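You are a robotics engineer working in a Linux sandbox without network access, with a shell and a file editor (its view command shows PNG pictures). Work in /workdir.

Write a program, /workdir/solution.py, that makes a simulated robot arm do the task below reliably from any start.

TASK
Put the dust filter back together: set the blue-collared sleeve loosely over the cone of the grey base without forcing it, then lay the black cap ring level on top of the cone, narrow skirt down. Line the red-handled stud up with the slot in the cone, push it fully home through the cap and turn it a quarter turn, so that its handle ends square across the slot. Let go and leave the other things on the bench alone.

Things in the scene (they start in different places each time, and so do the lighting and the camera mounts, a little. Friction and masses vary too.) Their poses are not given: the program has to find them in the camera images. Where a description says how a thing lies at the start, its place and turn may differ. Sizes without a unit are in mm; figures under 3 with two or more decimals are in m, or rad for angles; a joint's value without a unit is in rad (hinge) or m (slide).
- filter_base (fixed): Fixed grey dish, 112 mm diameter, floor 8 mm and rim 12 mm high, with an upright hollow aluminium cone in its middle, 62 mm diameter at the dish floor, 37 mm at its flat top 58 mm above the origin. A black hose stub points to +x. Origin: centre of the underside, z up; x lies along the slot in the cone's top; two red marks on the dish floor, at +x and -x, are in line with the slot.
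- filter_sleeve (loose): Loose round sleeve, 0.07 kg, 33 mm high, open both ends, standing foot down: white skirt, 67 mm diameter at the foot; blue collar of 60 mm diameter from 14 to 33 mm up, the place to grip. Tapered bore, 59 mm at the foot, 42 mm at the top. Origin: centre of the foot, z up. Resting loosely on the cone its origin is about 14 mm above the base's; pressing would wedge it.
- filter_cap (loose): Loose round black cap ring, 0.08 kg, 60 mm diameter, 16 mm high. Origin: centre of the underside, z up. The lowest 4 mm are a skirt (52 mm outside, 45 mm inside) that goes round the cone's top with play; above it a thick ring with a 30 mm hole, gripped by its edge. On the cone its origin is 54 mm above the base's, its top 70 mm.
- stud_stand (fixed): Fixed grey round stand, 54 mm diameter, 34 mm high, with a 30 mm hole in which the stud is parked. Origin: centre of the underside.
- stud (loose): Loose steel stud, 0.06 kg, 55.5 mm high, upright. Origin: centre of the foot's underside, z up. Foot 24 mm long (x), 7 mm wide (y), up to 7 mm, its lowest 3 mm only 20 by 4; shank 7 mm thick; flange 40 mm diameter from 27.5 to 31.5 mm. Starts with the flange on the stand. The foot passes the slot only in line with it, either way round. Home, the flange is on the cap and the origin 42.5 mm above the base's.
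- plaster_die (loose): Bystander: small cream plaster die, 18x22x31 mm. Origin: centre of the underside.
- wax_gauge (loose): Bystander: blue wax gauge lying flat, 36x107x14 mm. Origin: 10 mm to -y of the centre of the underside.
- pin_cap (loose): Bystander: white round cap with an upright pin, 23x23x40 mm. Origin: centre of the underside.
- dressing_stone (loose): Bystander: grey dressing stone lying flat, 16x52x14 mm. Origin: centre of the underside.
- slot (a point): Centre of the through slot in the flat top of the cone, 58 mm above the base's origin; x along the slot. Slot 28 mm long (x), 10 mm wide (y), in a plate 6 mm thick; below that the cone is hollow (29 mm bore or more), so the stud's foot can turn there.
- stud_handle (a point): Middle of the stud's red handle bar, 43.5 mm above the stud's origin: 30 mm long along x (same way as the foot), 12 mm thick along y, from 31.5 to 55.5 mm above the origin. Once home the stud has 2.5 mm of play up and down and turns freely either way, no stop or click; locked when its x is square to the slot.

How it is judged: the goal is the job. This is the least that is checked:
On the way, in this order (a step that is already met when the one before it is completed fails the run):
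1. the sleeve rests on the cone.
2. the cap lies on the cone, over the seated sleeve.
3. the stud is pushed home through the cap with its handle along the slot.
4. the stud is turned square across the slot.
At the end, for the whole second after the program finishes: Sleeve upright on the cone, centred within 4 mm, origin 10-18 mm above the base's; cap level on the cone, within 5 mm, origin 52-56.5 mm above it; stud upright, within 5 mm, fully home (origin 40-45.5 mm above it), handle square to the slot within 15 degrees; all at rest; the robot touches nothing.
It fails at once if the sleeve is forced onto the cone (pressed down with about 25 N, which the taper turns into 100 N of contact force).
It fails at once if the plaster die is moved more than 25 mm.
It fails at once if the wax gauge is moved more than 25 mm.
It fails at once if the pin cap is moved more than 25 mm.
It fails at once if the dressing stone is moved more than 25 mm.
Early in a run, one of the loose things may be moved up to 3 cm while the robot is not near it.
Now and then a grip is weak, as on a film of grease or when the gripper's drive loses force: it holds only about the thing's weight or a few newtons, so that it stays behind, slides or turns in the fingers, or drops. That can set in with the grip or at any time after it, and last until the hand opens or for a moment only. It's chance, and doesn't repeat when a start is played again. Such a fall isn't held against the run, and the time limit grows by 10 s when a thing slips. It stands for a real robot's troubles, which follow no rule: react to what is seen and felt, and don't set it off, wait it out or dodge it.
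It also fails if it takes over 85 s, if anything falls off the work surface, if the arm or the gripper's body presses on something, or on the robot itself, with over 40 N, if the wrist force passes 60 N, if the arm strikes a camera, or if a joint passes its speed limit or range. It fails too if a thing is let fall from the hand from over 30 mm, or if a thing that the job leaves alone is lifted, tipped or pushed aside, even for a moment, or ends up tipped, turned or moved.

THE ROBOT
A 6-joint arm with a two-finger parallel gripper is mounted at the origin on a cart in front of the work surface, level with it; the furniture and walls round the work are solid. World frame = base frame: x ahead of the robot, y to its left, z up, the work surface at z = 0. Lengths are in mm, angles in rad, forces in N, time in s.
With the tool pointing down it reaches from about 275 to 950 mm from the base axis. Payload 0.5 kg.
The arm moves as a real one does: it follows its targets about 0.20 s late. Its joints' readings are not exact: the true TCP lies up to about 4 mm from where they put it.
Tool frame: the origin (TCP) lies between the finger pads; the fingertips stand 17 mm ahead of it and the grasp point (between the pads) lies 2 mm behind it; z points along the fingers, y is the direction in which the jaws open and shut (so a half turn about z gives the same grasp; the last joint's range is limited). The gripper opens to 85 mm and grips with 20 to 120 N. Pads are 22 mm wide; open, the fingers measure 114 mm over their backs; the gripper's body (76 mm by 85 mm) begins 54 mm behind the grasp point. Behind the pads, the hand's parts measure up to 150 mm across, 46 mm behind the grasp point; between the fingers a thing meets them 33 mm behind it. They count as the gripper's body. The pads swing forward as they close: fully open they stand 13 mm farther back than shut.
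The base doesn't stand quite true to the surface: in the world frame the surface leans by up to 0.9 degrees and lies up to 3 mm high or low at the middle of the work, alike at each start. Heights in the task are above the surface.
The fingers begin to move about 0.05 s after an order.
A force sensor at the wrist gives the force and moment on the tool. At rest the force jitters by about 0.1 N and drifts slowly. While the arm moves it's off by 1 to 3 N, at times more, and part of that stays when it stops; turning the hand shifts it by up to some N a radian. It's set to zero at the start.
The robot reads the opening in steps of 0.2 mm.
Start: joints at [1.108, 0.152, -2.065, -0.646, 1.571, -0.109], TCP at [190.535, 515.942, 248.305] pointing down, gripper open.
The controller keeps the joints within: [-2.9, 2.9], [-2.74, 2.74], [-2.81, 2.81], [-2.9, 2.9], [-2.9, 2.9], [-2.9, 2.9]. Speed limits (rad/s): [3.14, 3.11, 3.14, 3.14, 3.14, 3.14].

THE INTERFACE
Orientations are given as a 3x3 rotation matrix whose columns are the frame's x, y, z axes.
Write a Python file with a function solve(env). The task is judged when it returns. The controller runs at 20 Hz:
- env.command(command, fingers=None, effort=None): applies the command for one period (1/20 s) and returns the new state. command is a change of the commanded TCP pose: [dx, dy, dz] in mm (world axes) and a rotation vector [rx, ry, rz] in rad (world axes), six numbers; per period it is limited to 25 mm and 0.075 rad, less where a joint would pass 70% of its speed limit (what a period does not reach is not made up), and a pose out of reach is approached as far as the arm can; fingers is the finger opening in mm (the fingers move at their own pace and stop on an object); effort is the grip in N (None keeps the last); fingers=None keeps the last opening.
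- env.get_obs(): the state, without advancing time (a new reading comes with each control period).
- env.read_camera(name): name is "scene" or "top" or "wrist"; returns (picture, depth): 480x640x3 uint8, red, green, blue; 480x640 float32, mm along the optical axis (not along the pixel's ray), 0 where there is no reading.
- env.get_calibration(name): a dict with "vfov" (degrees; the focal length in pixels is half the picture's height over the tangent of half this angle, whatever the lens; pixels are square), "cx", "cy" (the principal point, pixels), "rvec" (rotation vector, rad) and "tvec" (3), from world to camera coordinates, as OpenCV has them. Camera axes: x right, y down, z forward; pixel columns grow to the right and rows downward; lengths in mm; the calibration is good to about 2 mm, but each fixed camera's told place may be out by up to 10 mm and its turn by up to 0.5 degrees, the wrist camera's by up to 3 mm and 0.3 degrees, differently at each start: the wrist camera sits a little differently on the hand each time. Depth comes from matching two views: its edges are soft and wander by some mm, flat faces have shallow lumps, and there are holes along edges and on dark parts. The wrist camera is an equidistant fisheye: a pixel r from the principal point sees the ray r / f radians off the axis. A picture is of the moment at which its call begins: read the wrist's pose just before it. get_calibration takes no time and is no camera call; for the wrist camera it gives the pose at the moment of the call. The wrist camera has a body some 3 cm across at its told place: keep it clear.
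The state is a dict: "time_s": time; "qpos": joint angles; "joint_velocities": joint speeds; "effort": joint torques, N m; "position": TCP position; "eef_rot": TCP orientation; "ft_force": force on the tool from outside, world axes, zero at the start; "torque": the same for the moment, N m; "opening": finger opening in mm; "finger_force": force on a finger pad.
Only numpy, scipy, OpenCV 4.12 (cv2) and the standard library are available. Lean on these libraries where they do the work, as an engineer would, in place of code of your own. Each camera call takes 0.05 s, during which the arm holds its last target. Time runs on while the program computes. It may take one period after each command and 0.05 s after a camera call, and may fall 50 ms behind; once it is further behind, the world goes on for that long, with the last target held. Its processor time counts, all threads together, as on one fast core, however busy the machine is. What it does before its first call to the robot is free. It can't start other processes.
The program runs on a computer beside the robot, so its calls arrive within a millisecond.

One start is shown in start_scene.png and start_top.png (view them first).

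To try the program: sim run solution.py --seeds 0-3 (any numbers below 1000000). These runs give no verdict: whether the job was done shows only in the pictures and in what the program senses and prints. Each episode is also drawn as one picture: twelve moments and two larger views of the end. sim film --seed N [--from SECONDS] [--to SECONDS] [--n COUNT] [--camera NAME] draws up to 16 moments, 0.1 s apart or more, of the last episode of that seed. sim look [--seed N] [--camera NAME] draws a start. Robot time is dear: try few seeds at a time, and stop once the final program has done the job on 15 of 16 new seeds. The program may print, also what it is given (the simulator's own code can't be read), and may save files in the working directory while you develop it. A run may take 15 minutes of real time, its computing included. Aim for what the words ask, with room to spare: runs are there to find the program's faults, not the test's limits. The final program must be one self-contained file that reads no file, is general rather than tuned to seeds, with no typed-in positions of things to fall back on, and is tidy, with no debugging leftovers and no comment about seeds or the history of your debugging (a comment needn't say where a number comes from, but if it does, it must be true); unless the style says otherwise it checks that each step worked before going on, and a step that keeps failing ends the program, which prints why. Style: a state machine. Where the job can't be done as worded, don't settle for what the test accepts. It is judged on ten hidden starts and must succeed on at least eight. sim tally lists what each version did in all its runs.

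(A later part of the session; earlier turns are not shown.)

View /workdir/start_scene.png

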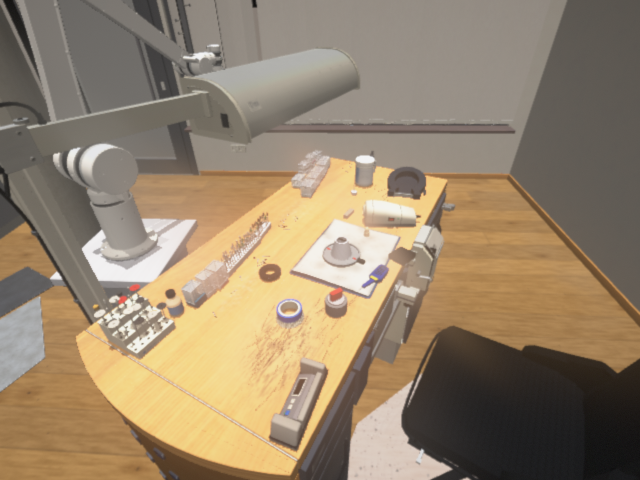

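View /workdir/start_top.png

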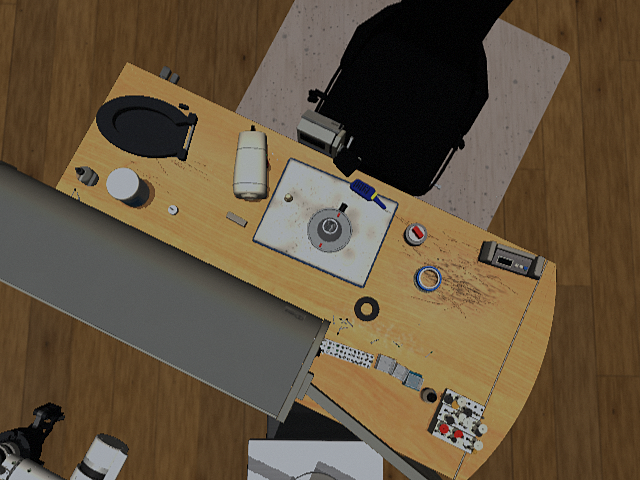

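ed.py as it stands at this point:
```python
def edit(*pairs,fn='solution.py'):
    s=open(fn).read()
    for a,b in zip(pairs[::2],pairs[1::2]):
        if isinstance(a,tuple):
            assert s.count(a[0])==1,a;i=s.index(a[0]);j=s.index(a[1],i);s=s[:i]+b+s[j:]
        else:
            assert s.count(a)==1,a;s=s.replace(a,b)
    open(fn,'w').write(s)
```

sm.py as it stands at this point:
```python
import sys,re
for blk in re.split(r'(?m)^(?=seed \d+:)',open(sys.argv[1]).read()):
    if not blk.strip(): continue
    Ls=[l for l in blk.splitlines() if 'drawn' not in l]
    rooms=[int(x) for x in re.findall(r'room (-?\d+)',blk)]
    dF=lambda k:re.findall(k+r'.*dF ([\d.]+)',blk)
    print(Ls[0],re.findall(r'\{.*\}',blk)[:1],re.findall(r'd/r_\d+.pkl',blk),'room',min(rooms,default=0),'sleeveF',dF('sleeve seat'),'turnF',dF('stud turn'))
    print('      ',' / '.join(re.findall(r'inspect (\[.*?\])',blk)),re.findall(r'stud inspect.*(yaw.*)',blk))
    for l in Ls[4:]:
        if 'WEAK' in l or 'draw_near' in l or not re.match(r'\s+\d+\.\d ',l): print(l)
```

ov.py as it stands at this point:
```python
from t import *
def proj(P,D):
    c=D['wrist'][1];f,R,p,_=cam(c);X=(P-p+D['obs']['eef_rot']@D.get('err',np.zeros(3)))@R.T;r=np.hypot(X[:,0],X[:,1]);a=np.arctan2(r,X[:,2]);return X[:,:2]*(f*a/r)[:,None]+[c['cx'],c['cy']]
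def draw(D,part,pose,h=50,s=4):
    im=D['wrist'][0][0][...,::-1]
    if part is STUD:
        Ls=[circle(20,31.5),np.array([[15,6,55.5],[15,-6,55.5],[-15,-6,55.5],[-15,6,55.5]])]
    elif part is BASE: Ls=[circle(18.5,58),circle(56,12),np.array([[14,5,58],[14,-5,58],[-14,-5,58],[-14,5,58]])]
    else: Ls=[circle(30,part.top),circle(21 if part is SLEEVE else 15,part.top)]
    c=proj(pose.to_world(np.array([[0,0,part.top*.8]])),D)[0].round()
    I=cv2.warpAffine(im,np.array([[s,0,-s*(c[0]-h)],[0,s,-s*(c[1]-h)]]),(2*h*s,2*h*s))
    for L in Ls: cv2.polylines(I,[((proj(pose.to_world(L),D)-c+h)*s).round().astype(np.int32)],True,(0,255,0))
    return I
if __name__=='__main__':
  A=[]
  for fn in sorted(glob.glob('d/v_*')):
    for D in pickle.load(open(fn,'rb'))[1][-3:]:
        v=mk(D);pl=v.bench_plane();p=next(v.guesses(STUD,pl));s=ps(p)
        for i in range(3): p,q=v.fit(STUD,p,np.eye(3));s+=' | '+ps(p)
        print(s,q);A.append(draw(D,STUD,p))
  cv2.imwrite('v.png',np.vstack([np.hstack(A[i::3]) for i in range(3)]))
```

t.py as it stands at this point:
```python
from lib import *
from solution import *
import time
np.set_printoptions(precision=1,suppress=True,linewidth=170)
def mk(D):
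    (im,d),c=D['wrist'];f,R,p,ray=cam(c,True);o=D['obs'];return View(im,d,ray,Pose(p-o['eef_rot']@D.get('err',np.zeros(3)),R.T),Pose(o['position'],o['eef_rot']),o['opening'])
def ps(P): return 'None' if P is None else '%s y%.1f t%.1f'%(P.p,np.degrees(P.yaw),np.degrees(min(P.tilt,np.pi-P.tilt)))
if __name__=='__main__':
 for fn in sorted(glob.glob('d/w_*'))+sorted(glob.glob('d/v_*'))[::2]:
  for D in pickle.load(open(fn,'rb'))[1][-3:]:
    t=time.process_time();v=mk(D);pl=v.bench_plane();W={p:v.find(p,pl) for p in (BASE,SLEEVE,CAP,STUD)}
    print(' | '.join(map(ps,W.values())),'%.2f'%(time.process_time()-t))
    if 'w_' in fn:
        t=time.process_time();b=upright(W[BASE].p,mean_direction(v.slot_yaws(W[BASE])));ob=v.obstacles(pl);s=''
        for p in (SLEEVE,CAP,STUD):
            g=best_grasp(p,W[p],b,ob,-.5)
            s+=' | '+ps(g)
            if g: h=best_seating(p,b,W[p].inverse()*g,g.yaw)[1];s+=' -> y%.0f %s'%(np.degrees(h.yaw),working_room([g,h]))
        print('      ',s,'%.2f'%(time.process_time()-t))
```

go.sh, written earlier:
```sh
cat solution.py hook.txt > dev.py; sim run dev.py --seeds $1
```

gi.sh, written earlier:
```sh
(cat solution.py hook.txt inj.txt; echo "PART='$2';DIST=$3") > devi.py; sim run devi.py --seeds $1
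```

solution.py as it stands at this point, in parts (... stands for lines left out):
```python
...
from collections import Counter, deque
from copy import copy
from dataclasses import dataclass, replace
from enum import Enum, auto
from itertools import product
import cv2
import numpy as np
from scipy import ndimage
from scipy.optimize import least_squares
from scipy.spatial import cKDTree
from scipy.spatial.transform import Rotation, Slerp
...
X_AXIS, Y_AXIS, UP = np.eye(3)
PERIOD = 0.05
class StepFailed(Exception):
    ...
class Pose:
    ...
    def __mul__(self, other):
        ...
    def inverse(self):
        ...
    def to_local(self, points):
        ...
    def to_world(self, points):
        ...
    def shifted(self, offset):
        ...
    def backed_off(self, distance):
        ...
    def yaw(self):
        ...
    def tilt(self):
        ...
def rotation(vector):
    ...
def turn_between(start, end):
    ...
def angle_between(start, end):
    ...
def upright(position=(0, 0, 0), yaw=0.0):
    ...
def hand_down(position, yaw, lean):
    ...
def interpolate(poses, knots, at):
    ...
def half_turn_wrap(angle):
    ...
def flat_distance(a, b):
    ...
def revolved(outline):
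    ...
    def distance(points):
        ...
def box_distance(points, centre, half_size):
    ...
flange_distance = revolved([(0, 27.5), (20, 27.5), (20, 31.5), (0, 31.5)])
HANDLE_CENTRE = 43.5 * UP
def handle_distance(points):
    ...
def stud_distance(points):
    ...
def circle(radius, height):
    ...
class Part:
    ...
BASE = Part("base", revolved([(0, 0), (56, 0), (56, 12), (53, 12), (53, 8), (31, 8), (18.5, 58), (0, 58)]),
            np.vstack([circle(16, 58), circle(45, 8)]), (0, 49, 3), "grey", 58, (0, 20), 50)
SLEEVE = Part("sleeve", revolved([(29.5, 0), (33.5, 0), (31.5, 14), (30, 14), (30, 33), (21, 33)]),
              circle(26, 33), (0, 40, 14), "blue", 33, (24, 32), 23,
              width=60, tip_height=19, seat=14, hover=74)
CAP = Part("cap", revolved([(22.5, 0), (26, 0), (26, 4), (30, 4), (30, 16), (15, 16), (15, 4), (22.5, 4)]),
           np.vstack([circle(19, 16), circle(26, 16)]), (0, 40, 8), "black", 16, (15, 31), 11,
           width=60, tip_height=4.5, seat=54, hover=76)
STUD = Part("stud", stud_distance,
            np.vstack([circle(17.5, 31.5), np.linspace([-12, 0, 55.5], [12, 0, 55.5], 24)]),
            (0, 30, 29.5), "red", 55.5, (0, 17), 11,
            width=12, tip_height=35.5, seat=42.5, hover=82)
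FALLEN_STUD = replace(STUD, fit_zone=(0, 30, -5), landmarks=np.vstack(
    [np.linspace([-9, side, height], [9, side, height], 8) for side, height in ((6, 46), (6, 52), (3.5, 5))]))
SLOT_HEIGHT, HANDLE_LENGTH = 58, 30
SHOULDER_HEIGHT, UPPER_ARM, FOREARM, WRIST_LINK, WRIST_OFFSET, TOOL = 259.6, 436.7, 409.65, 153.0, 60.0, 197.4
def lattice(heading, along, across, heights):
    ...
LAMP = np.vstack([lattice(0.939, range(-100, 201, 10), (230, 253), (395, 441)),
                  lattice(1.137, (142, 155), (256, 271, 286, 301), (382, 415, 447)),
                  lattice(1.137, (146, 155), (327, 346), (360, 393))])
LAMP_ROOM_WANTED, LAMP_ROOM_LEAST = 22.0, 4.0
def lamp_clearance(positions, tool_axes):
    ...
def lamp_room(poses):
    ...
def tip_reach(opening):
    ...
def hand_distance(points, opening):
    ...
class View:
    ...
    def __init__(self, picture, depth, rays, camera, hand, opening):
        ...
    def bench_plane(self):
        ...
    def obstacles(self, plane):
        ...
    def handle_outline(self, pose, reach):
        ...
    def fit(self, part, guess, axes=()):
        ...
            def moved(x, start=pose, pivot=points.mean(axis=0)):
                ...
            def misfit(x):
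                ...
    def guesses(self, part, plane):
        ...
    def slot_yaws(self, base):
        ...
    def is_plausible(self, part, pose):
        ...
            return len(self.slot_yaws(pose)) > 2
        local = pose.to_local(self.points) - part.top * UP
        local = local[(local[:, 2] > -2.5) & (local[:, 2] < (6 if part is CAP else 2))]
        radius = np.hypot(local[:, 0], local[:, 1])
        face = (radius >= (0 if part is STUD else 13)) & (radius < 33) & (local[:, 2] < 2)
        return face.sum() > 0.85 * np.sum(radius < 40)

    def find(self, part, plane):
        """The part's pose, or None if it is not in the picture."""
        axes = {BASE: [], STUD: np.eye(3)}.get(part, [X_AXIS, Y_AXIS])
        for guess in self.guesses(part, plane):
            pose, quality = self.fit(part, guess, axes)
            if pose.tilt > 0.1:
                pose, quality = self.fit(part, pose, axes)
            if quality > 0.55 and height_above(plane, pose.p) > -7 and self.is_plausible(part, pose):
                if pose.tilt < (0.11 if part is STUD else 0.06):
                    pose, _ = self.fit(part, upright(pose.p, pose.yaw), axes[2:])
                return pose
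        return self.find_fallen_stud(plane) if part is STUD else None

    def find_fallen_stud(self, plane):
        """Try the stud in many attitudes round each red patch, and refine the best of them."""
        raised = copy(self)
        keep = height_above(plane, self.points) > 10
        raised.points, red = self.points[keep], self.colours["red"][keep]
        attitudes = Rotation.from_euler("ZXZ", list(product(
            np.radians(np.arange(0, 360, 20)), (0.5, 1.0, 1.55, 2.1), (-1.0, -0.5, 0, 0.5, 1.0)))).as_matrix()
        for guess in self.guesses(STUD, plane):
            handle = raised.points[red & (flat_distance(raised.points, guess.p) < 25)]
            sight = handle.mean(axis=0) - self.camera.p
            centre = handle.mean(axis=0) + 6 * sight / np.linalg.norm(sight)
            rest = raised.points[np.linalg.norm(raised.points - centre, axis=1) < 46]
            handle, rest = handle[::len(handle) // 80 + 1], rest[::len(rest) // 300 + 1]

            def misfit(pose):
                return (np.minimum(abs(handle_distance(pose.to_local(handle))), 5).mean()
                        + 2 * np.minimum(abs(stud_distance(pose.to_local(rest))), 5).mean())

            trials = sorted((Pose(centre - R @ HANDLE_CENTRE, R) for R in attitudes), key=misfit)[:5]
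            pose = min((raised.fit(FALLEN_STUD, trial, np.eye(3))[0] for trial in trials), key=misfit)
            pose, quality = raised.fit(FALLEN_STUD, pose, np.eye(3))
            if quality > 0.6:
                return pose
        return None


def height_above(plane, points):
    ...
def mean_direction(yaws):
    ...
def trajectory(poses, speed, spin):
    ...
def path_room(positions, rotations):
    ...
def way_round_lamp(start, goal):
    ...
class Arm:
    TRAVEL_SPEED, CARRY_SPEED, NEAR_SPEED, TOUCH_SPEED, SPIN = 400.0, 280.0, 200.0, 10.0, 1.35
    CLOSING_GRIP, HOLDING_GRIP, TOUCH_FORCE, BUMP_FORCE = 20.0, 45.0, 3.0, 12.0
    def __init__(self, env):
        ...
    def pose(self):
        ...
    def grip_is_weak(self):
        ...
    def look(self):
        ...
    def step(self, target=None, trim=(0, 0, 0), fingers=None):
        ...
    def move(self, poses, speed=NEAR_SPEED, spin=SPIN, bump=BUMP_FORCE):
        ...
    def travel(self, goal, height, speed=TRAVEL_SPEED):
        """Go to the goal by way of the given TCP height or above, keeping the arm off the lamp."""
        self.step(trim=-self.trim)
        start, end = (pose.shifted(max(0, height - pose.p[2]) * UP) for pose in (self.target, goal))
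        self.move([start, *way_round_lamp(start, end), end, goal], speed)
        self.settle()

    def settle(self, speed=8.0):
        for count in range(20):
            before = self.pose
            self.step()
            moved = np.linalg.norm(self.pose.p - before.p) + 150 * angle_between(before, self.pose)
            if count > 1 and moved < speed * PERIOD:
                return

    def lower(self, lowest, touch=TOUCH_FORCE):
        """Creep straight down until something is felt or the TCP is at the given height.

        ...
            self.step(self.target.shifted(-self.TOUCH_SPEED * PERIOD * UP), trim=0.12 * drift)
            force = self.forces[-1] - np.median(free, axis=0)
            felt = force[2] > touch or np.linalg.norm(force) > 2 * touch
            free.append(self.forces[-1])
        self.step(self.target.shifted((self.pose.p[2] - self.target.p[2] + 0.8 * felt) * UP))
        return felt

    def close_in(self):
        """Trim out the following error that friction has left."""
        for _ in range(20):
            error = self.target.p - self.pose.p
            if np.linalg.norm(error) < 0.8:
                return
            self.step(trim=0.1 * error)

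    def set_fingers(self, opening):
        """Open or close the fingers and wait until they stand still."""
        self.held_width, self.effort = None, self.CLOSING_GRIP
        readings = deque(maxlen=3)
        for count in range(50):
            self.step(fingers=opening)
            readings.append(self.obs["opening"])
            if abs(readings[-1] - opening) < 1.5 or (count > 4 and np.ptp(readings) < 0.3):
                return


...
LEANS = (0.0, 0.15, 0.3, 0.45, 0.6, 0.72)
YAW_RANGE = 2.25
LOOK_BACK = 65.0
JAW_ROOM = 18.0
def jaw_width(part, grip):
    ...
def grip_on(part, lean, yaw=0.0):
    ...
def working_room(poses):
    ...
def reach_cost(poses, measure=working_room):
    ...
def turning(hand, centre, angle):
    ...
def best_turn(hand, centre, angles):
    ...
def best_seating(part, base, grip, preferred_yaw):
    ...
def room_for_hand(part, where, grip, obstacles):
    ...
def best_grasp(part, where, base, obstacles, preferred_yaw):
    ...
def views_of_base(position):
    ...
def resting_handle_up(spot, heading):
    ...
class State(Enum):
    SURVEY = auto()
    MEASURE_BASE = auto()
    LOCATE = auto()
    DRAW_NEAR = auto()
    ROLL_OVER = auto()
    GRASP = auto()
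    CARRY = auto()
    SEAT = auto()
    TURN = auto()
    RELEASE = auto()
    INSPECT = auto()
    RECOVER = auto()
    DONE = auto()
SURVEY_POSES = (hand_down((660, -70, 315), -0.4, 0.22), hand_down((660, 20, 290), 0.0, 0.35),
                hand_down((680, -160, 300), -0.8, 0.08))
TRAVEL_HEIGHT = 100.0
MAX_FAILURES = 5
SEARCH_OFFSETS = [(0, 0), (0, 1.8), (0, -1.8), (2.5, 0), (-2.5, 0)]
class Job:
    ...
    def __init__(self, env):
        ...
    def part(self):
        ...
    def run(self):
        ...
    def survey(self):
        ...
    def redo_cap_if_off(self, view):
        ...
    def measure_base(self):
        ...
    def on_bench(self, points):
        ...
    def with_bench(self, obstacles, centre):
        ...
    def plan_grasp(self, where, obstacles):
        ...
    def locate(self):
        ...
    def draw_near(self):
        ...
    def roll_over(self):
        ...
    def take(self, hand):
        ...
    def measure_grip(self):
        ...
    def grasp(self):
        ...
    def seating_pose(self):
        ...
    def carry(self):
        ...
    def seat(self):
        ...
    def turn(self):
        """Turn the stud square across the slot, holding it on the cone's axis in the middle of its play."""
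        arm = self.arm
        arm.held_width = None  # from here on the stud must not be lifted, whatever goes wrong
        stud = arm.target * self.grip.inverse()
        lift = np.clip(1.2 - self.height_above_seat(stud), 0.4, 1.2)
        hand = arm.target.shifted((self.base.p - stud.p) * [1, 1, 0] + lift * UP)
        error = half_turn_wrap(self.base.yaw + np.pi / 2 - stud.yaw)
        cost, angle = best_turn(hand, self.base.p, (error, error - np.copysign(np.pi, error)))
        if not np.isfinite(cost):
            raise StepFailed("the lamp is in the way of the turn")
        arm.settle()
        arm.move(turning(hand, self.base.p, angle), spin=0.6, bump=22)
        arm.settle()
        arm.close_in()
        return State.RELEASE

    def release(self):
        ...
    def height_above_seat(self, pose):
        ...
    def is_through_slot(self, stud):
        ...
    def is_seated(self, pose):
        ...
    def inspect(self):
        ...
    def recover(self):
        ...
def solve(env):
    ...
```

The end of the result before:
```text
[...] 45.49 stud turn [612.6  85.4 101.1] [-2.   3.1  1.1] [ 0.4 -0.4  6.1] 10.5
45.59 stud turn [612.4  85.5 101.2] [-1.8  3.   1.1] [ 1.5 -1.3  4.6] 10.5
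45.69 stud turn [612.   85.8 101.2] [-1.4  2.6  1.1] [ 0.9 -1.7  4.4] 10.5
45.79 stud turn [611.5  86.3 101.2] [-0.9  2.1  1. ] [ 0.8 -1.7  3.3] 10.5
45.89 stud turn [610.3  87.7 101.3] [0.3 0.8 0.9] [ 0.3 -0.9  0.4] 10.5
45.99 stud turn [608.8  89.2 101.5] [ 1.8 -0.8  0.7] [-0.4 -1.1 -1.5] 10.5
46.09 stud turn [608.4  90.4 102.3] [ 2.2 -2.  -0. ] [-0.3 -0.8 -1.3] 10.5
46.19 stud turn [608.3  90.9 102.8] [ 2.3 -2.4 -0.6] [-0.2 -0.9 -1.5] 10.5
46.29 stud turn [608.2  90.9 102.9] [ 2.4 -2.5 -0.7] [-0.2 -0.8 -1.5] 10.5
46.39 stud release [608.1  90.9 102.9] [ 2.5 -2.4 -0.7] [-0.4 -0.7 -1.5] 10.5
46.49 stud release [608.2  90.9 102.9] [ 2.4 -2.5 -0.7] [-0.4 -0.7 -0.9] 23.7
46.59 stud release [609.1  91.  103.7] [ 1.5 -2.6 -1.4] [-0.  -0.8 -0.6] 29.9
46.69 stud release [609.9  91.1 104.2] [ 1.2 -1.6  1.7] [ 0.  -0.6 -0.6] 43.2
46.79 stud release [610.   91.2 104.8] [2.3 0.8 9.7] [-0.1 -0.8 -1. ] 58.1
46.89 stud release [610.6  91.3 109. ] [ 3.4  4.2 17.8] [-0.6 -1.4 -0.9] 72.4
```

```bash
cd /workdir; python - <<'E'
from ed import edit
edit(("    def close_in","    def set_fingers"),'''    def ease_off(self):
        """Lift a little for a moment, so that friction under the part no longer holds the hand off its target."""
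        goal = self.target
        for _ in range(20):
            if flat_distance(self.pose.p, goal.p) < 1:
                break
            self.step(goal.shifted((3 if self.pose.p[2] < goal.p[2] - 0.5 else 0) * UP))
        self.step(goal)

''',"arm.close_in()","arm.ease_off()")
E
sh go.sh 18-19 > o5.txt; sh go.sh 23-23 >> o5.txt; sh gi.sh 6-7 sleeve 130 >> o5.txt;  sh gi.sh 4-5 cap 120 >> o5.txt; sh gi.sh 13-14 stud 120 >> o5.txt; python sm.py o5.txt | grep -v "WEAK 5"
```

```text
seed 18: ran (42.86 s, 0.36 s of it while the program computed) ["{'wrist_N': 9.7, 'joint_speed': 0.41}"] ['d/r_22382985.pkl'] room 19 sleeveF ['0.7'] turnF ['10.5']
       [ 0.5  0.1 12.4] / [ 0.3  0.6 54.1] / [-0.3  0.1 42.8] ['yaw 89.0 tilt 0.0']
    The filter is assembled and locked.
seed 19: ran (44.73 s, 0.38 s of it while the program computed) ["{'wrist_N': 10.84, 'joint_speed': 0.44}"] ['d/r_22382959.pkl'] room 21 sleeveF ['0.8'] turnF ['13.2']
       [-0.2 -0.  13. ] / [ 0.4  0.7 54.4] / [ 0.8 -0.1 42.9] ['yaw 89.5 tilt 0.0']
    The filter is assembled and locked.
2 run
seed 23: ran (49.6 s, 0.5 s of it while the program computed) ["{'wrist_N': 15.93, 'joint_speed': 0.48}"] ['d/r_22544999.pkl'] room 20 sleeveF ['0.9'] turnF ['12.3']
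       [ 0.5 -0.3 12. ] / [ 0.7 -0.1 53.2] / [-0.   0.4 42.6] ['yaw 90.0 tilt 0.0']
    stud, GRASP: the grip does not hold it firmly
    The filter is assembled and locked.
1 run
seed 6: ran (54.6 s, 0.4 s of it while the program computed) ["{'wrist_N': 11.23, 'joint_speed': 0.43}"] ['d/r_22733404.pkl'] room 16 sleeveF ['0.8'] turnF ['11.5']
       [ 0.3  0.1 12.4] / [ 0.7  0.4 54.2] / [ 0.1  0.4 43.1] ['yaw 90.6 tilt 0.0']
    INJECT 12.9417 [549.5 -54.9 168.3]
    sleeve, CARRY: it slipped out of the fingers
     19.5 sleeve grasp inhand [18.2  0.5 31.1] yaw -34.9 tilt 34.2 w 51.1 ff 4 WEAK 10 [(19.04, 6, 60), (19.09, 5, 60), (19.14, 5, 60), (19.49, 4, 51)] | dF 7.3 room 43
    sleeve, GRASP: it slipped out of the fingers
    The filter is assembled and locked.
seed 7: ran (55.35 s, 0.4 s of it while the program computed) ["{'wrist_N': 15.13, 'joint_speed': 0.4}"] ['d/r_22733403.pkl'] room 22 sleeveF ['1.5'] turnF ['11.1']
       [-0.  -0.1 13.7] / [ 0.5  0.5 53.9] / [ 0.8 -0.5 42.9] ['yaw 90.9 tilt 0.0']
     12.8 sleeve grasp inhand [ 9.1  0.1 33. ] yaw -31.1 tilt 16.5 w 59.7 ff 9 WEAK 45 [(10.5, 10, 60), (10.55, 9, 60), (10.6, 9, 60), (12.75, 9, 60)] | dF 9.9 room 35
    sleeve, GRASP: the grip does not hold it firmly
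    INJECT 17.85 [603.  -45.1 114. ]
    sleeve, CARRY: it slipped out of the fingers
     24.5 sleeve grasp inhand [10.6  0.2 33.4] yaw -46.4 tilt 17.6 w 58.5 ff 48 WEAK 4 [(23.9, 5, 61), (23.95, 3, 61), (24.0, 3, 61), (24.05, 3, 61)] | dF 5.2 room 48
    The filter is assembled and locked.
2 run
seed 4: ran (51.66 s, 0.51 s of it while the program computed) ["{'wrist_N': 10.08, 'joint_speed': 0.43}"] ['d/r_22909651.pkl'] room 19 sleeveF ['2.4'] turnF ['8.7']
       [-0.4 -0.  13.9] / [ 0.   0.1 54.1] / [-0.6 -1.3 42.7] ['yaw 90.6 tilt 0.0']
    INJECT 24.1583 [616.9 -48.3  96.8]
    cap, CARRY: it slipped out of the fingers
    The filter is assembled and locked.
seed 5: ran (55.14 s, 0.54 s of it while the program computed) ["{'wrist_N': 9.55, 'joint_speed': 0.41}"] ['d/r_22908867.pkl'] room 16 sleeveF ['3.6'] turnF ['9.5']
       [-0.1  0.1 13.9] / [ 0.1  0.1 54.1] / [-0.9 -0.6 42.7] ['yaw 89.3 tilt 0.0']
    INJECT 21.6833 [ 608.1 -125.6   95.9]
    cap, CARRY: it slipped out of the fingers
     40.2 stud grasp inhand [14.7 -0.2 64.5] yaw 0.0 tilt 16.6 w 12.1 ff 1 WEAK 44 [(37.96, 9, 12), (38.01, 2, 12), (38.06, 1, 12), (40.16, 1, 12)] | dF 8.9 room 25
    stud, GRASP: the grip does not hold it firmly
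    The filter is assembled and locked.
2 run
seed 13: ran (68.22 s, 3.32 s of it while the program computed) ["{'wrist_N': 17.35, 'joint_speed': 0.5}"] ['d/r_23115948.pkl'] room 8 sleeveF ['0.9'] turnF []
       [ 0.1 -0.5 12.8] / [ 0.9  0.1 53.5] []
    INJECT 33.9083 [611.8  36.3 147.2]
    stud, CARRY: it slipped out of the fingers
    stud, ROLL_OVER: there is no way to take hold of it as it lies
    stud, ROLL_OVER: the fingers closed to 1 mm
    stud, ROLL_OVER: the fingers closed to 1 mm
    stud, LOCATE: it is not where it was last seen
    Giving up: the steps for the stud failed 5 times.
seed 14: ran (50.18 s, 0.68 s of it while the program computed) ["{'wrist_N': 12.4, 'joint_speed': 0.47}"] ['d/r_23116013.pkl'] room 11 sleeveF ['3.3'] turnF ['9.3']
       [ 0.   0.2 13.3] / [ 0.8  0.4 54.2] / [ 0.9 -0.4 42.7] ['yaw -90.4 tilt 0.0']
    INJECT 31.275 [ 632.7 -126.5  139.7]
    stud, CARRY: it slipped out of the fingers
    The filter is assembled and locked.
2 run
```

```bash
cd /workdir; grep -A60 '^seed 13:' o5.txt | grep -e 'stud loc' -e roll | head -9|cut -c1-170; python - <<'E'
from ov import *
A=[]
for D in [D for D in pickle.load(open('d/r_23115948.pkl','rb'))[1] if D['obs']['time_s']>34]:
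    v=mk(D);p=v.find(STUD,D['plane']);print(D['state'],ps(p))
    A.append(draw(D,STUD,p,80,3) if p else cv2.resize(D['wrist'][0][0][...,::-1],(480,480)))
A+=[A[0]*0]*8
cv2.imwrite('v.png',np.vstack([np.hstack(A[:4]),np.hstack(A[4:8])]))
E
sed -n '/^# -* moving/,$p' solution.py | head -c 29000 | tail -n +1 | sed -n '/^class State/,$p'
```

View /workdir/v.png

```text
     30.2 stud locate [676.3 -70.3   4. ] yaw 15.9 tilt 0.0 grasp [683.5 -68.2  59.8] yaw 15.9 tilt 25.8 | dF 1.9 room 37
     38.5 stud locate [576.9 120.7  60.6] yaw 4.3 tilt 51.6 grasp None | dF 1.8 room 51
     38.5 stud roll_over 
     40.2 stud locate [556.5 121.5  56.1] yaw 22.7 tilt 57.2 grasp None | dF 0.7 room 49
     50.1 stud roll_over  | dF 8.7 room 8
     51.9 stud locate [510.  163.8  32.6] yaw -178.2 tilt 60.3 grasp None | dF 3.3 room 24
     56.9 stud roll_over  | dF 6.0 room 24
     59.7 stud locate [510.  166.9  36. ] yaw 178.4 tilt 59.1 grasp None | dF 3.4 room 281
     63.5 stud roll_over  | dF 2.3 room 281
stud survey [583.8  57.3   1.9] y24.6 t47.1
stud locate [576.9 120.7  60.6] y4.3 t51.6
stud locate [556.5 121.5  56.1] y22.7 t57.2
stud locate [510.  163.8  32.6] y-178.2 t60.3
stud locate [510.1 166.9  36. ] y178.4 t59.0
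stud locate None
class State(Enum):
    SURVEY = auto()
    MEASURE_BASE = auto()
    LOCATE = auto()
    DRAW_NEAR = auto()
    ROLL_OVER = auto()
    GRASP = auto()
    CARRY = auto()
    SEAT = auto()
    TURN = auto()
    RELEASE = auto()
    INSPECT = auto()
    RECOVER = auto()
    DONE = auto()


SURVEY_POSES = (hand_down((660, -70, 315), -0.4, 0.22), hand_down((660, 20, 290), 0.0, 0.35),
                hand_down((680, -160, 300), -0.8, 0.08))
TRAVEL_HEIGHT = 100.0
MAX_FAILURES = 5
SEARCH_OFFSETS = [(0, 0), (0, 1.8), (0, -1.8), (2.5, 0), (-2.5, 0)]


class Job:
    """The state machine: each state's method does one step, checks it and names the next state."""

    def __init__(self, env):
        self.arm = Arm(env)
        self.todo = [SLEEVE, CAP, STUD]
        self.failures = Counter()
        self.plane = None
        self.obstacles = None     # what the survey saw on the bench
        self.nearby = None        # the same, with what was seen round the part from close by
        self.where = {}           # the last pose seen of each part
        self.base = None          # the base's measured pose, x along the slot
        self.grasp_pose = None
        self.width = 0.0          # of the part between the pads
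        self.grip = None          # the hand's pose in the frame of the part it holds

    @property
    def part(self):
        return self.todo[0]

    def run(self):
        state = State.SURVEY
        while state is not State.DONE:
            try:
                state = getattr(self, state.name.lower())()
            except StepFailed as reason:
                print(f"{self.part.name}, {state.name}: {reason}")
                self.failures[self.part] += 1
                if self.failures[self.part] >= MAX_FAILURES:
                    print(f"Giving up: the steps for the {self.part.name} failed {MAX_FAILURES} times.")
                    return
                state = State.RECOVER
        print("The filter is assembled and locked.")

    def survey(self):
        """Look over the bench for the base and the parts that are still needed."""
        missing = [self.part] if self.base else [BASE, *self.todo]
        clouds = []
        for pose in SURVEY_POSES:
            self.arm.travel(pose, TRAVEL_HEIGHT + 40)
            self.arm.set_fingers(85)
            view = self.arm.look()
            self.plane = view.bench_plane()
            clouds.append(view.obstacles(self.plane))
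            self.where.update({part: view.find(part, self.plane) for part in missing})
            missing = [part for part in missing if self.where[part] is None]
            if not missing:
                self.obstacles = np.vstack(clouds)
                self.redo_cap_if_off(view)
                return State.LOCATE if self.base else State.MEASURE_BASE
        raise StepFailed("cannot find the " + " or the ".join(part.name for part in missing))

    def redo_cap_if_off(self, view):
        """A falling stud can knock the cap off the cone."""
        cap = None if CAP in self.todo else view.find(CAP, self.plane)
        if cap and flat_distance(cap.p, self.base.p) > 8:
            self.where[CAP] = cap
            self.todo.insert(0, CAP)

    def measure_base(self):
        """Measure the base from two sides, which also shows how the camera really sits on the hand."""
        rough = self.where[BASE]
        rows, seen, yaws = [], [], []
        for pose in views_of_base(rough.p):
            self.arm.travel(pose, TRAVEL_HEIGHT)
            view = self.arm.look()
            base, quality = view.fit(BASE, rough)
            if quality < 0.5:
                raise StepFailed("the base is not where it seemed to be")
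            rows.append(np.hstack([np.eye(3), view.hand.R[:, :2]]))
            seen.append(base.p)
            yaws.extend(view.slot_yaws(base))
        solution = np.linalg.lstsq(np.vstack(rows), np.concatenate(seen), rcond=None)[0]
        if len(yaws) < 20 or np.linalg.norm(solution[3:]) > 7:
            raise StepFailed("the two views of the base do not agree")
        self.arm.camera_error[:2] = solution[3:]
        self.base = upright(solution[:3], mean_direction(np.array(yaws)))
        return State.LOCATE

    def on_bench(self, points):
        return points - np.multiply.outer(height_above(self.plane, points), UP)

    def with_bench(self, obstacles, centre):
        """The obstacles and the bench itself, which a hand that follows a tilted part could strike."""
        grid = np.mgrid[-120:121:8, -120:121:8, 0:1].reshape(3, -1).T
        return np.vstack([obstacles, self.on_bench(centre + grid)])

    def plan_grasp(self, where, obstacles):
        if where.tilt > 0.06:
            obstacles = self.with_bench(obstacles, where.p)
        return best_grasp(self.part, where, self.base, obstacles, np.clip(self.arm.target.yaw, -0.8, 0.5))

    def locate(self):
        """Look at the part from close by, since it may have been moved, and choose the grasp."""
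        part, before = self.part, self.where[self.part]
        grasp = self.plan_grasp(before, self.obstacles)
        if grasp is None:
            poses = [hand_down(before.to_world(part.top * UP) + 25 * UP, -0.5, lean) for lean in LEANS]
            grasp = poses[np.minimum(working_room(poses), LAMP_ROOM_WANTED).argmax()]
        look = grasp.backed_off(LOOK_BACK)
        self.arm.travel(look.shifted(max(0, TRAVEL_HEIGHT - look.p[2]) * UP), TRAVEL_HEIGHT)
        self.arm.set_fingers(85)
        view = self.arm.look()
        self.where[part] = view.find(part, self.plane)
        if self.where[part] is None:
            raise StepFailed("it is not where it was last seen")
        self.obstacles = self.obstacles[part.distance(before.to_local(self.obstacles)) > 8]
        self.nearby = np.vstack([self.obstacles, view.obstacles(self.plane)])
        self.grasp_pose = self.plan_grasp(self.where[part], self.nearby)
        if part is STUD:
            return State.GRASP if self.grasp_pose else State.ROLL_OVER
        if self.grasp_pose is None:
            return State.DRAW_NEAR
        at_full_stretch = np.hypot(*self.where[part].p[:2]) > 600 and lamp_room([self.grasp_pose])[0] < 8
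        return State.DRAW_NEAR if at_full_stretch and not self.failures[part] else State.GRASP

    def draw_near(self):
        """Hook one finger into a ring that the boom keeps out of reach and slide it nearer."""
        part, where = self.part, self.where[self.part]
        if where.tilt > 0.15:
            raise StepFailed("there is no way to take hold of it as it lies")
        opening, pull = 74, 45
        finger = np.array([0, opening / 2 + (14 if part is SLEEVE else 6), tip_reach(opening)])
        obstacles = self.nearby[flat_distance(self.nearby, where.p) < 220]
        obstacles = obstacles[flat_distance(obstacles, where.p) > 39]
        options = []
        for swing, side in product((0, 0.35, -0.35, 0.7, -0.7), (1, -1)):
            heading = np.arctan2(where.p[1], where.p[0]) + swing
            hook = hand_down(where.p + (part.top - 7) * UP, heading + side * np.pi / 2, 0)
            hook = hook.shifted(-hook.R @ (finger * [1, side, 1]))
            slide = -pull * rotation(heading * UP)[:, 0]
            way = [hook.shifted(share * slide) for share in (0, 0.5, 1)]
            room = min(12, *working_room(way), flat_distance(obstacles, where.p + slide).min(initial=99) - 36,
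                       *(hand_distance(pose.to_local(obstacles), opening).min(initial=99) for pose in way))
            options.append((room, hook, slide))
        room, hook, slide = max(options, key=lambda option: option[0])
        if room < LAMP_ROOM_LEAST:
            raise StepFailed("it cannot be reached without touching the lamp or other things")
        self.arm.step(fingers=opening)
        self.arm.travel(hook.shifted(12 * UP), TRAVEL_HEIGHT)
        if self.arm.lower(hook.p[2]):
            raise StepFailed("the finger did not go into the ring")
        self.where[part] = where.shifted(0.7 * slide)
        self.arm.move([hook.shifted(slide), hook.shifted(0.85 * slide)], 50)
        self.arm.move([self.arm.target.shifted(25 * UP)])
        self.arm.settle(40)
        return State.LOCATE

    def roll_over(self):
        """Lay a stud that has fallen handle down on a free spot, handle up, so that it can be taken."""
        arm, where = self.arm, self.where[STUD]
        obstacles = self.with_bench(self.nearby, where.p)
        grips = [grip_on(STUD, sign * lean, yaw).backed_off(-2)
                 for lean, sign, yaw in product((1.57, 1.4, 1.75), (1, -1), (np.pi / 2, -np.pi / 2))]
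        grips = [grip for grip in grips if np.isfinite(reach_cost([where * grip])[0])
                 and room_for_hand(STUD, where, grip, obstacles) > 2]
        spots = self.on_bench(where.p + np.mgrid[-150:151:25, -150:151:25, 0:1].reshape(3, -1).T)
        spots = spots[(cKDTree(self.obstacles[:, :2]).query(spots[:, :2])[0] > 60)
                      & (np.hypot(spots[:, 0], spots[:, 1]) < 660)]
        spots = spots[np.argsort(flat_distance(spots, where.p))]
        for spot, grip in product(spots[:20], grips):
            rests = [resting_handle_up(spot, where.yaw + swing) for swing in (0, 0.7, -0.7, 1.4, -1.4, 2.1, -2.1)]
            for rest, cost in zip(rests, reach_cost([rest * grip for rest in rests])):
                if cost < 1 and self.plan_grasp(rest, self.obstacles):
                    self.take(where * grip)
                    self.where[STUD] = rest
                    hand = rest * self.grip
                    arm.travel(hand.shifted(10 * UP), TRAVEL_HEIGHT + 25, Arm.CARRY_SPEED)
                    arm.lower(hand.p[2] - 4, touch=2)
                    arm.set_fingers(self.width + JAW_ROOM)
                    arm.move([arm.target.backed_off(40)])
                    return State.LOCATE
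        raise StepFailed("there is no way to take hold of it as it lies")

    def take(self, hand):
        """Go in along the fingers and close them on the part."""
        arm, where = self.arm, self.where[self.part]
        self.width = jaw_width(self.part, where.inverse() * hand)
        arm.step(fingers=self.width + JAW_ROOM)
        before = hand.backed_off(LOOK_BACK)
        if angle_between(arm.target, hand) > 0.2 or flat_distance(arm.target.p, before.p) > 12:
            arm.travel(before, TRAVEL_HEIGHT)
        arm.move([hand.backed_off(35), hand])
        arm.settle()
        arm.set_fingers(self.width + 5)
        arm.set_fingers(0)
        if abs(arm.obs["opening"] - self.width) > 4:
            raise StepFailed(f"the fingers closed to {arm.obs['opening']:.0f} mm")
        arm.held_width = self.width
        self.grip = where.inverse() * arm.pose

    def measure_grip(self):
        """See how the part sits between the pads, where it can slide and swing. Returns its pose."""
        view = self.arm.look()
        pose = view.hand * self.grip.inverse()
        for _ in range(3):
            guess = pose
            pose, quality = view.fit(self.part, guess, [view.hand.R[:, 1]])
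            if np.linalg.norm(pose.p - guess.p) < 2.5:
                break
        if quality < 0.4:
            return None
        self.grip = pose.inverse() * view.hand
        return pose

    def grasp(self):
        """Take the part, lift it a little and see that it has come along."""
        arm, part, where = self.arm, self.part, self.where[self.part]
        self.take(self.grasp_pose)
        if part is STUD and self.is_through_slot(where):
            return State.TURN
        arm.move([self.grasp_pose.shifted(12 * UP)])
        arm.effort = arm.HOLDING_GRIP
        arm.settle(15)
        expected = arm.pose * self.grip.inverse()
        lifted = self.measure_grip()
        arm.step()
        if (arm.grip_is_weak or lifted is None or expected.p[2] - lifted.p[2] > 3
                or abs(lifted.tilt - where.tilt) > 0.15):
            arm.lower(self.grasp_pose.p[2])
            arm.held_width = None
            raise StepFailed("the grip does not hold it firmly")
        return State.CARRY

    def seating_pose(self):
        cost, pose = best_seating(self.part, self.base, self.grip, self.arm.target.yaw)
        if not np.isfinite(cost):
            raise StepFailed("it cannot be seated the way it is held")
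        return pose

    def carry(self):
        hover = self.seating_pose().shifted((self.part.hover - self.part.seat) * UP)
        self.where[self.part] = None
        self.arm.travel(hover, hover.p[2] + 4, Arm.CARRY_SPEED)
        return State.SEAT

    def seat(self):
        """Lower the part until it is felt to touch; if it stops short, try again a little aside.

        The sleeve is stopped just above its seat, so that it settles under its own weight alone."""
        arm, part = self.arm, self.part
        clear = SLOT_HEIGHT - part.seat + 3 if part is STUD else 8
        for offset in SEARCH_OFFSETS:
            if self.measure_grip() is None:
                raise StepFailed("it is not seen in the fingers")
            seated = self.seating_pose().shifted(self.base.R[:, :2] @ offset)
            arm.move([seated.shifted((arm.target.p[2] - seated.p[2]) * UP), seated.shifted(clear * UP)], 130)
            arm.settle()
            if part is SLEEVE:
                arm.lower(seated.p[2] + 1.5, touch=1.5)
            elif arm.lower(seated.p[2] - 2) and 1.5 < arm.pose.p[2] - seated.p[2] < 11:
                arm.lower(seated.p[2] - 2)
            pose = self.measure_grip() or arm.pose * self.grip.inverse()
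            if self.height_above_seat(pose) < (5 if part is SLEEVE else 2):
                if part is not STUD:
                    return State.RELEASE
                self.base = self.base.shifted(self.base.R[:, :2] @ offset)
                return State.TURN
            arm.move([seated.shifted((clear + 2) * UP)], 25, bump=8)
            arm.settle()
        raise StepFailed("it does not go down to its seat")

    def turn(self):
        """Turn the stud square across the slot, holding it on the cone's axis in the middle of its play."""
        arm = self.arm
        arm.held_width = None  # from here on the stud must not be lifted, whatever goes wrong
        stud = arm.target * self.grip.inverse()
        lift = np.clip(1.2 - self.height_above_seat(stud), 0.4, 1.2)
        hand = arm.target.shifted((self.base.p - stud.p) * [1, 1, 0] + lift * UP)
        error = half_turn_wrap(self.base.yaw + np.pi / 2 - stud.yaw)
        cost, angle = best_turn(hand, self.base.p, (error, error - np.copysign(np.pi, error)))
        if not np.isfinite(cost):
            raise StepFailed("the lamp is in the way of the turn")
        arm.settle()
        arm.move(turning(hand, self.base.p, angle), spin=0.6, bump=22)
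        arm.settle()
        arm.ease_off()
        return State.RELEASE

    def release(self):
        self.arm.set_fingers(self.width + JAW_ROOM)
        self.arm.step(fingers=85)
        self.arm.move([self.arm.target.backed_off(LOOK_BACK if self.part is SLEEVE else 45)])
        self.arm.settle()
        return State.INSPECT

    def height_above_seat(self, pose):
        return pose.p[2] - self.base.p[2] - self.part.seat

    def is_through_slot(self, stud):
        return flat_distance(stud.p, self.base.p) < 12 and self.height_above_seat(stud) < 3.5

    def is_seated(self, pose):
        return (flat_distance(pose.p, self.base.p) < (4.5 if self.part is CAP else 3.5) and pose.tilt < 0.09
                and abs(self.height_above_seat(pose)) < (3.5 if self.part is SLEEVE else 2))

    def inspect(self):
        """See that the part sits as it should with the hand off it."""
        part, view = self.part, self.arm.look()
        pose = self.where[part] = view.find(part, self.plane)
        if pose is None or not self.is_seated(pose):
            raise StepFailed("it does not sit right")
        if part is STUD and abs(half_turn_wrap(pose.yaw - self.base.yaw - np.pi / 2)) > np.radians(7):
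            raise StepFailed("its handle is not square across the slot")
        self.obstacles = np.vstack([self.obstacles, pose.to_world(circle(part.width / 2, part.top))])
        self.todo.pop(0)
        return State.LOCATE if self.todo else State.DONE

    def recover(self):
        """After a failed step: try again with the part still held, or clear away and look for it."""
        if self.arm.held_width:
            return State.CARRY
        self.arm.set_fingers(max(self.width + JAW_ROOM, self.arm.obs["opening"]))
        return State.LOC
```

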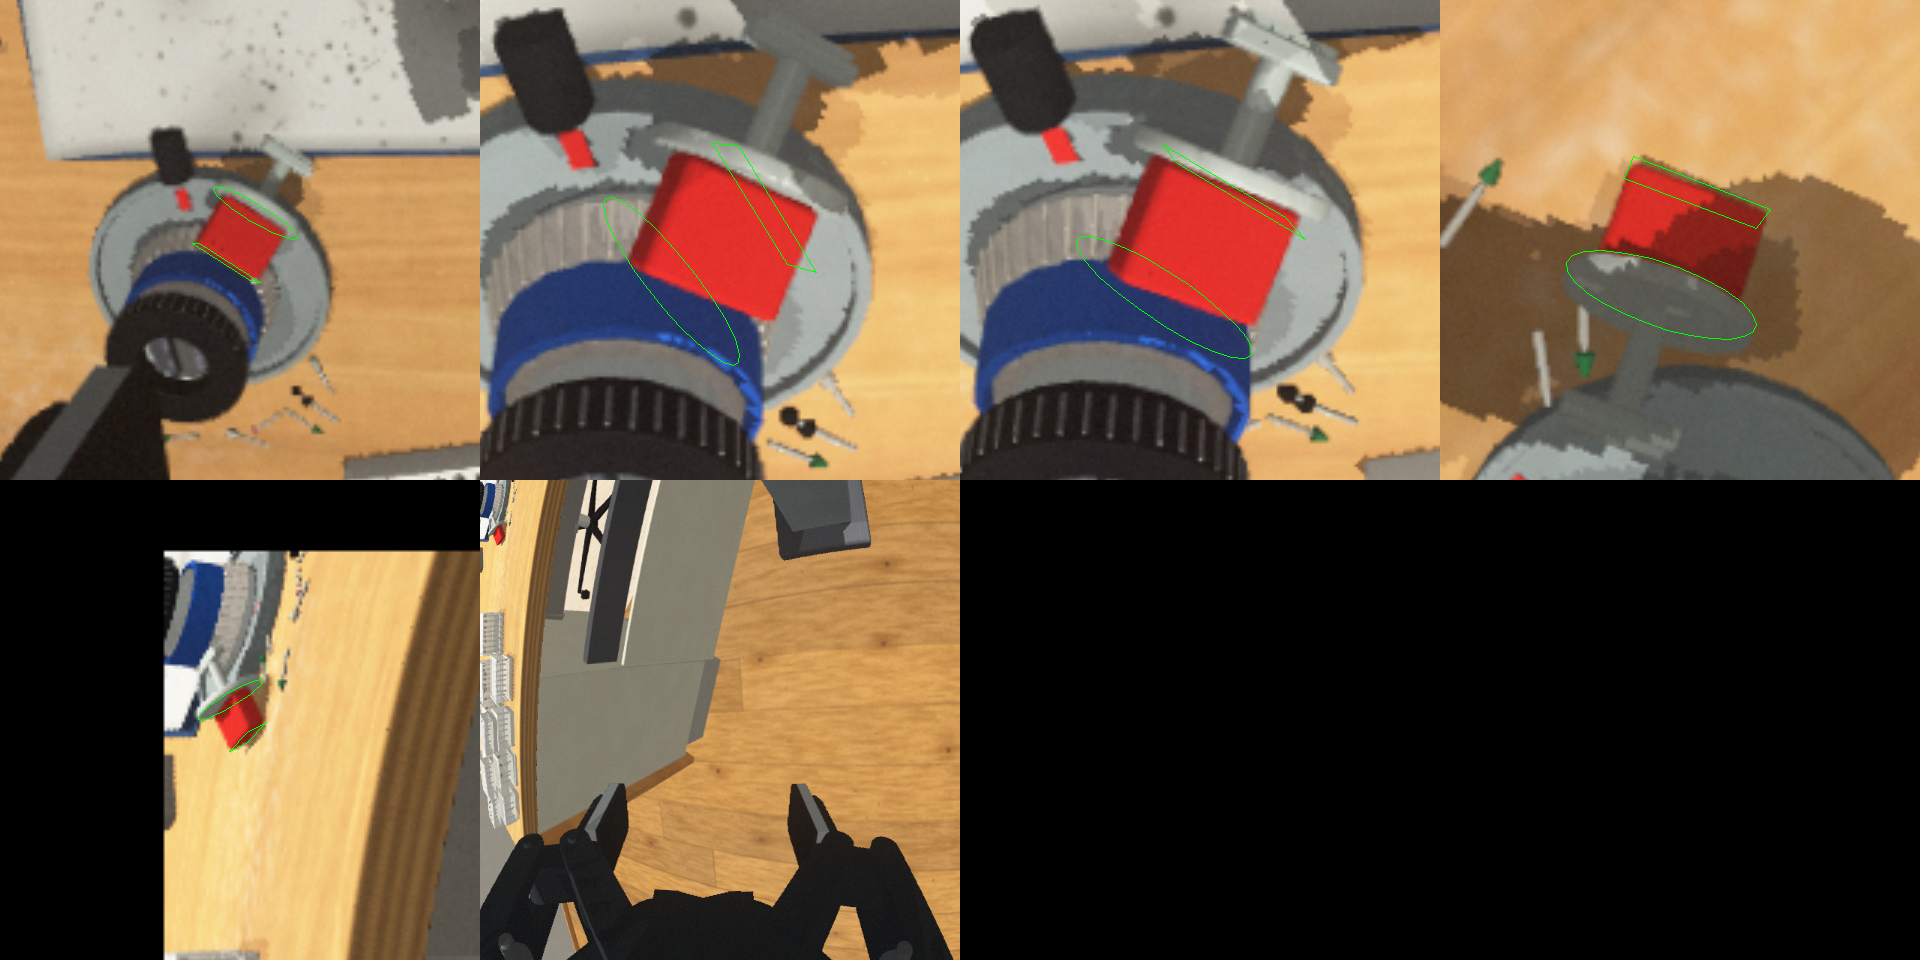

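```bash
cd /workdir; python - <<'E'
from t import *
np.set_printoptions(precision=2)
L,V=pickle.load(open('d/r_23115948.pkl','rb'))
for s,t,o in [l for l in L if 52<l[2]['time_s']<57][::5]:print('%.2f'%o['time_s'],t,t-o['position'],o['qpos'])
Q=np.array([o['qpos'] for fn in glob.glob('d/r_*') if '23115948' not in fn for s,t,o in pickle.load(open(fn,'rb'))[0]]);print(Q.min(0),Q.max(0))
E
```

```text
52.52 [511.46 184.54 106.31] [-0.69 -0.53 -1.18] [ 0.19  0.42 -2.18 -1.01  1.7  -1.78]
52.77 [511.28 187.38 106.  ] [1.13 2.7  0.03] [ 0.19  0.42 -2.18 -1.    1.7  -1.8 ]
53.02 [510.8  194.53 105.24] [1.62 8.29 0.35] [ 0.2   0.42 -2.14 -0.89  1.69 -1.99]
53.27 [510.33 201.69 104.48] [ 0.46  8.57 -1.75] [ 0.22  0.43 -2.08 -0.75  1.65 -2.27]
53.52 [509.86 208.84 103.71] [ 0.46  8.69 -1.71] [ 0.26  0.45 -2.01 -0.63  1.58 -2.56]
53.77 [509.39 215.99 102.95] [ 1.94  4.83 -1.74] [ 0.31  0.47 -1.96 -0.53  1.5  -2.82]
54.02 [508.91 223.15 102.18] [ 24.13 -46.92  -1.85] [ 0.45  0.5  -1.9  -0.44  1.42 -2.89]
54.27 [508.44 230.3  101.42] [  63.69 -110.09   -1.89] [ 0.63  0.53 -1.85 -0.35  1.34 -2.9 ]
54.52 [507.97 237.46 100.66] [ 113.93 -166.03   -1.98] [ 0.8   0.56 -1.8  -0.28  1.26 -2.9 ]
54.77 [507.6  243.15  89.76] [ 171.76 -213.45  -11.62] [ 0.97  0.58 -1.77 -0.22  1.17 -2.9 ]
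55.02 [507.57 243.6   78.68] [ 209.61 -238.87   -8.  ] [ 1.06  0.62 -1.76 -0.22  1.12 -2.9 ]
55.27 [507.57 243.6   78.68] [ 214.68 -244.76   -1.71] [ 1.08  0.64 -1.75 -0.23  1.11 -2.9 ]
55.52 [507.58 242.96  77.55] [ 215.7  -246.83   -2.39] [ 1.08  0.64 -1.75 -0.23  1.11 -2.9 ]
55.77 [507.91 230.72  56.1 ] [ 215.37 -260.1   -19.97] [ 1.08  0.64 -1.76 -0.25  1.11 -2.9 ]
56.02 [508.33 215.27  29.  ] [ 220.52 -261.11  -21.11] [ 1.08  0.67 -1.8  -0.31  1.11 -2.9 ]
56.27 [508.44 211.4   22.22] [ 221.29 -251.81   -5.49] [ 1.07  0.7  -1.84 -0.37  1.1  -2.9 ]
56.52 [508.44 211.4   22.22] [ 220.78 -249.86   -1.75] [ 1.07  0.7  -1.84 -0.38  1.1  -2.9 ]
56.77 [508.44 211.4   22.22] [ 220.88 -249.43   -1.18] [ 1.07  0.7  -1.84 -0.38  1.1  -2.9 ]
[-0.77 -0.04 -2.52 -1.97  1.   -1.77] [ 1.11  0.87 -1.24  0.14  2.08  1.95]
```

```bash
cd /workdir; python - <<'E'
from ed import edit
edit("        self.move([start, *way_round_lamp(start, end), end, goal], speed)\n","""        way, swing = [start], end.yaw - start.yaw
        if abs(swing) > 2.6:  # the short way round could run into the last joint's limit
            middle = Pose((start.p + end.p) / 2 + 40 * UP, rotation(swing / 2 * UP) @ start.R)
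            way += [*way_round_lamp(start, middle), middle]
        self.move([*way, *way_round_lamp(way[-1], end), end, goal], speed)
""",
"""            if count > 1 and moved < speed * PERIOD:
                return
""","""            if count > 1 and moved < speed * PERIOD:
                break
        if np.linalg.norm(self.pose.p - self.target.p) > 12 or angle_between(self.pose, self.target) > 0.1:
            self.target = self.pose
            raise StepFailed("the arm did not get to where it was sent")
""",
"    def settle(self, speed=8.0):\n",'    def settle(self, speed=8.0):\n        """Wait until the hand is slower than the given speed, and see that it has arrived."""\n',
"self.arm.settle(40)","self.arm.settle()",
"    def find(self, part, plane):","    def find(self, part, plane, base=None):",
"self.find_fallen_stud(plane) if part is STUD else None","self.find_fallen_stud(plane, base) if part is STUD and base else None",
"def find_fallen_stud(self, plane):","def find_fallen_stud(self, plane, base):",
"        keep = height_above(plane, self.points) > 10\n","""        radius, height = flat_distance(self.points, base.p), height_above(plane, self.points)
        of_filter = ((radius < 35) & (height < 73)) | ((radius < 58) & (height < 14))
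        keep = (height > 10) & (self.colours["red"] | ~of_filter)
""",
"view.find(part, self.plane) for part","view.find(part, self.plane, self.base) for part",
"        self.where[part] = view.find(part, self.plane)\n        if self.where[part] is None:\n            raise StepFailed(\"it is not where it was last seen\")\n",
"        self.where[part] = view.find(part, self.plane, self.base)\n        if self.where[part] is None:\n            raise StepFailed(\"it is not where it was last seen\")\n        if part is not STUD and self.is_seated(self.where[part]):\n            return State.INSPECT\n",
"pose = self.where[part] = view.find(part, self.plane)","pose = self.where[part] = view.find(part, self.plane, self.base)",
"        if self.arm.held_width:\n","        if self.arm.held_width:\n            self.arm.move([self.arm.target.shifted(18 * UP)], 25, bump=8)\n",
'''        self.todo.pop(0)
''','''        print(f"The {part.name} is in place: {flat_distance(pose.p, self.base.p):.1f} mm off the axis, "
              f"{pose.p[2] - self.base.p[2]:.1f} mm above the base.")
        self.todo.pop(0)
''',
)
E
awk 'length>120' solution.py; sh gi.sh 13-13 stud 120 > o6.txt; sh gi.sh 6-6 stud 110 >> o6.txt; python sm.py o6.txt | grep -v "WEAK 5"
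```

```text
seed 13: ran (53.62 s, 0.37 s of it while the program computed) ["{'wrist_N': 26.7, 'joint_speed': 0.36}"] ['d/r_27547762.pkl'] room 21 sleeveF ['0.9'] turnF []
       [ 0.1 -0.5 12.8] / [ 0.9  0.1 53.5] []
    The sleeve is in place: 0.5 mm off the axis, 12.8 mm above the base.
    The cap is in place: 0.9 mm off the axis, 53.5 mm above the base.
    INJECT 33.8917 [611.7  36.3 147.3]
    stud, CARRY: it slipped out of the fingers
    cap, GRASP: the fingers closed to 53 mm
    cap, GRASP: the fingers closed to 53 mm
    cap, GRASP: the fingers closed to 53 mm
    cap, GRASP: the fingers closed to 53 mm
    cap, GRASP: the fingers closed to 53 mm
    Giving up: the steps for the cap failed 5 times.
1 run
seed 6: ran (84.12 s, 2.72 s of it while the program computed) ["{'wrist_N': 14.65, 'joint_speed': 0.44}"] ['d/r_27711002.pkl'] room 17 sleeveF ['0.7'] turnF ['5.6', '14.1', '8.5', '7.6']
       [ 0.2 -0.2 14.7] / [ 0.8  0.2 54.2] / [ 5.4  1.  30.2] / [ 0.5 -0.9 31.2] / [-0.3 -1.1 31.1] / [ 0.4 -1.3 31.1] ['yaw 93.1 tilt 0.0', 'yaw 90.7 tilt 0.0', 'yaw 92.0 tilt 0.0', 'yaw 90.2 tilt 0.0']
    The sleeve is in place: 0.3 mm off the axis, 14.7 mm above the base.
    The cap is in place: 0.8 mm off the axis, 54.2 mm above the base.
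    INJECT 33.4083 [585.2  10.9 147.7]
    stud, CARRY: it slipped out of the fingers
    stud, INSPECT: it does not sit right
     70.6 stud turn  WEAK 37 [(68.8, 24, 11), (68.85, 24, 11), (68.9, 24, 11), (70.6, 25, 11)] | dF 14.1 room 47
    stud, INSPECT: it does not sit right
     76.1 stud turn  WEAK 33 [(74.53, 24, 11), (74.58, 24, 11), (74.63, 24, 11), (76.13, 24, 11)] | dF 8.5 room 47
    stud, INSPECT: it does not sit right
     81.5 stud turn  WEAK 32 [(79.92, 23, 11), (79.97, 23, 11), (80.02, 23, 11), (81.47, 24, 11)] | dF 7.6 room 47
    stud, INSPECT: it does not sit right
    Giving up: the steps for the stud failed 5 times.
1 run
```

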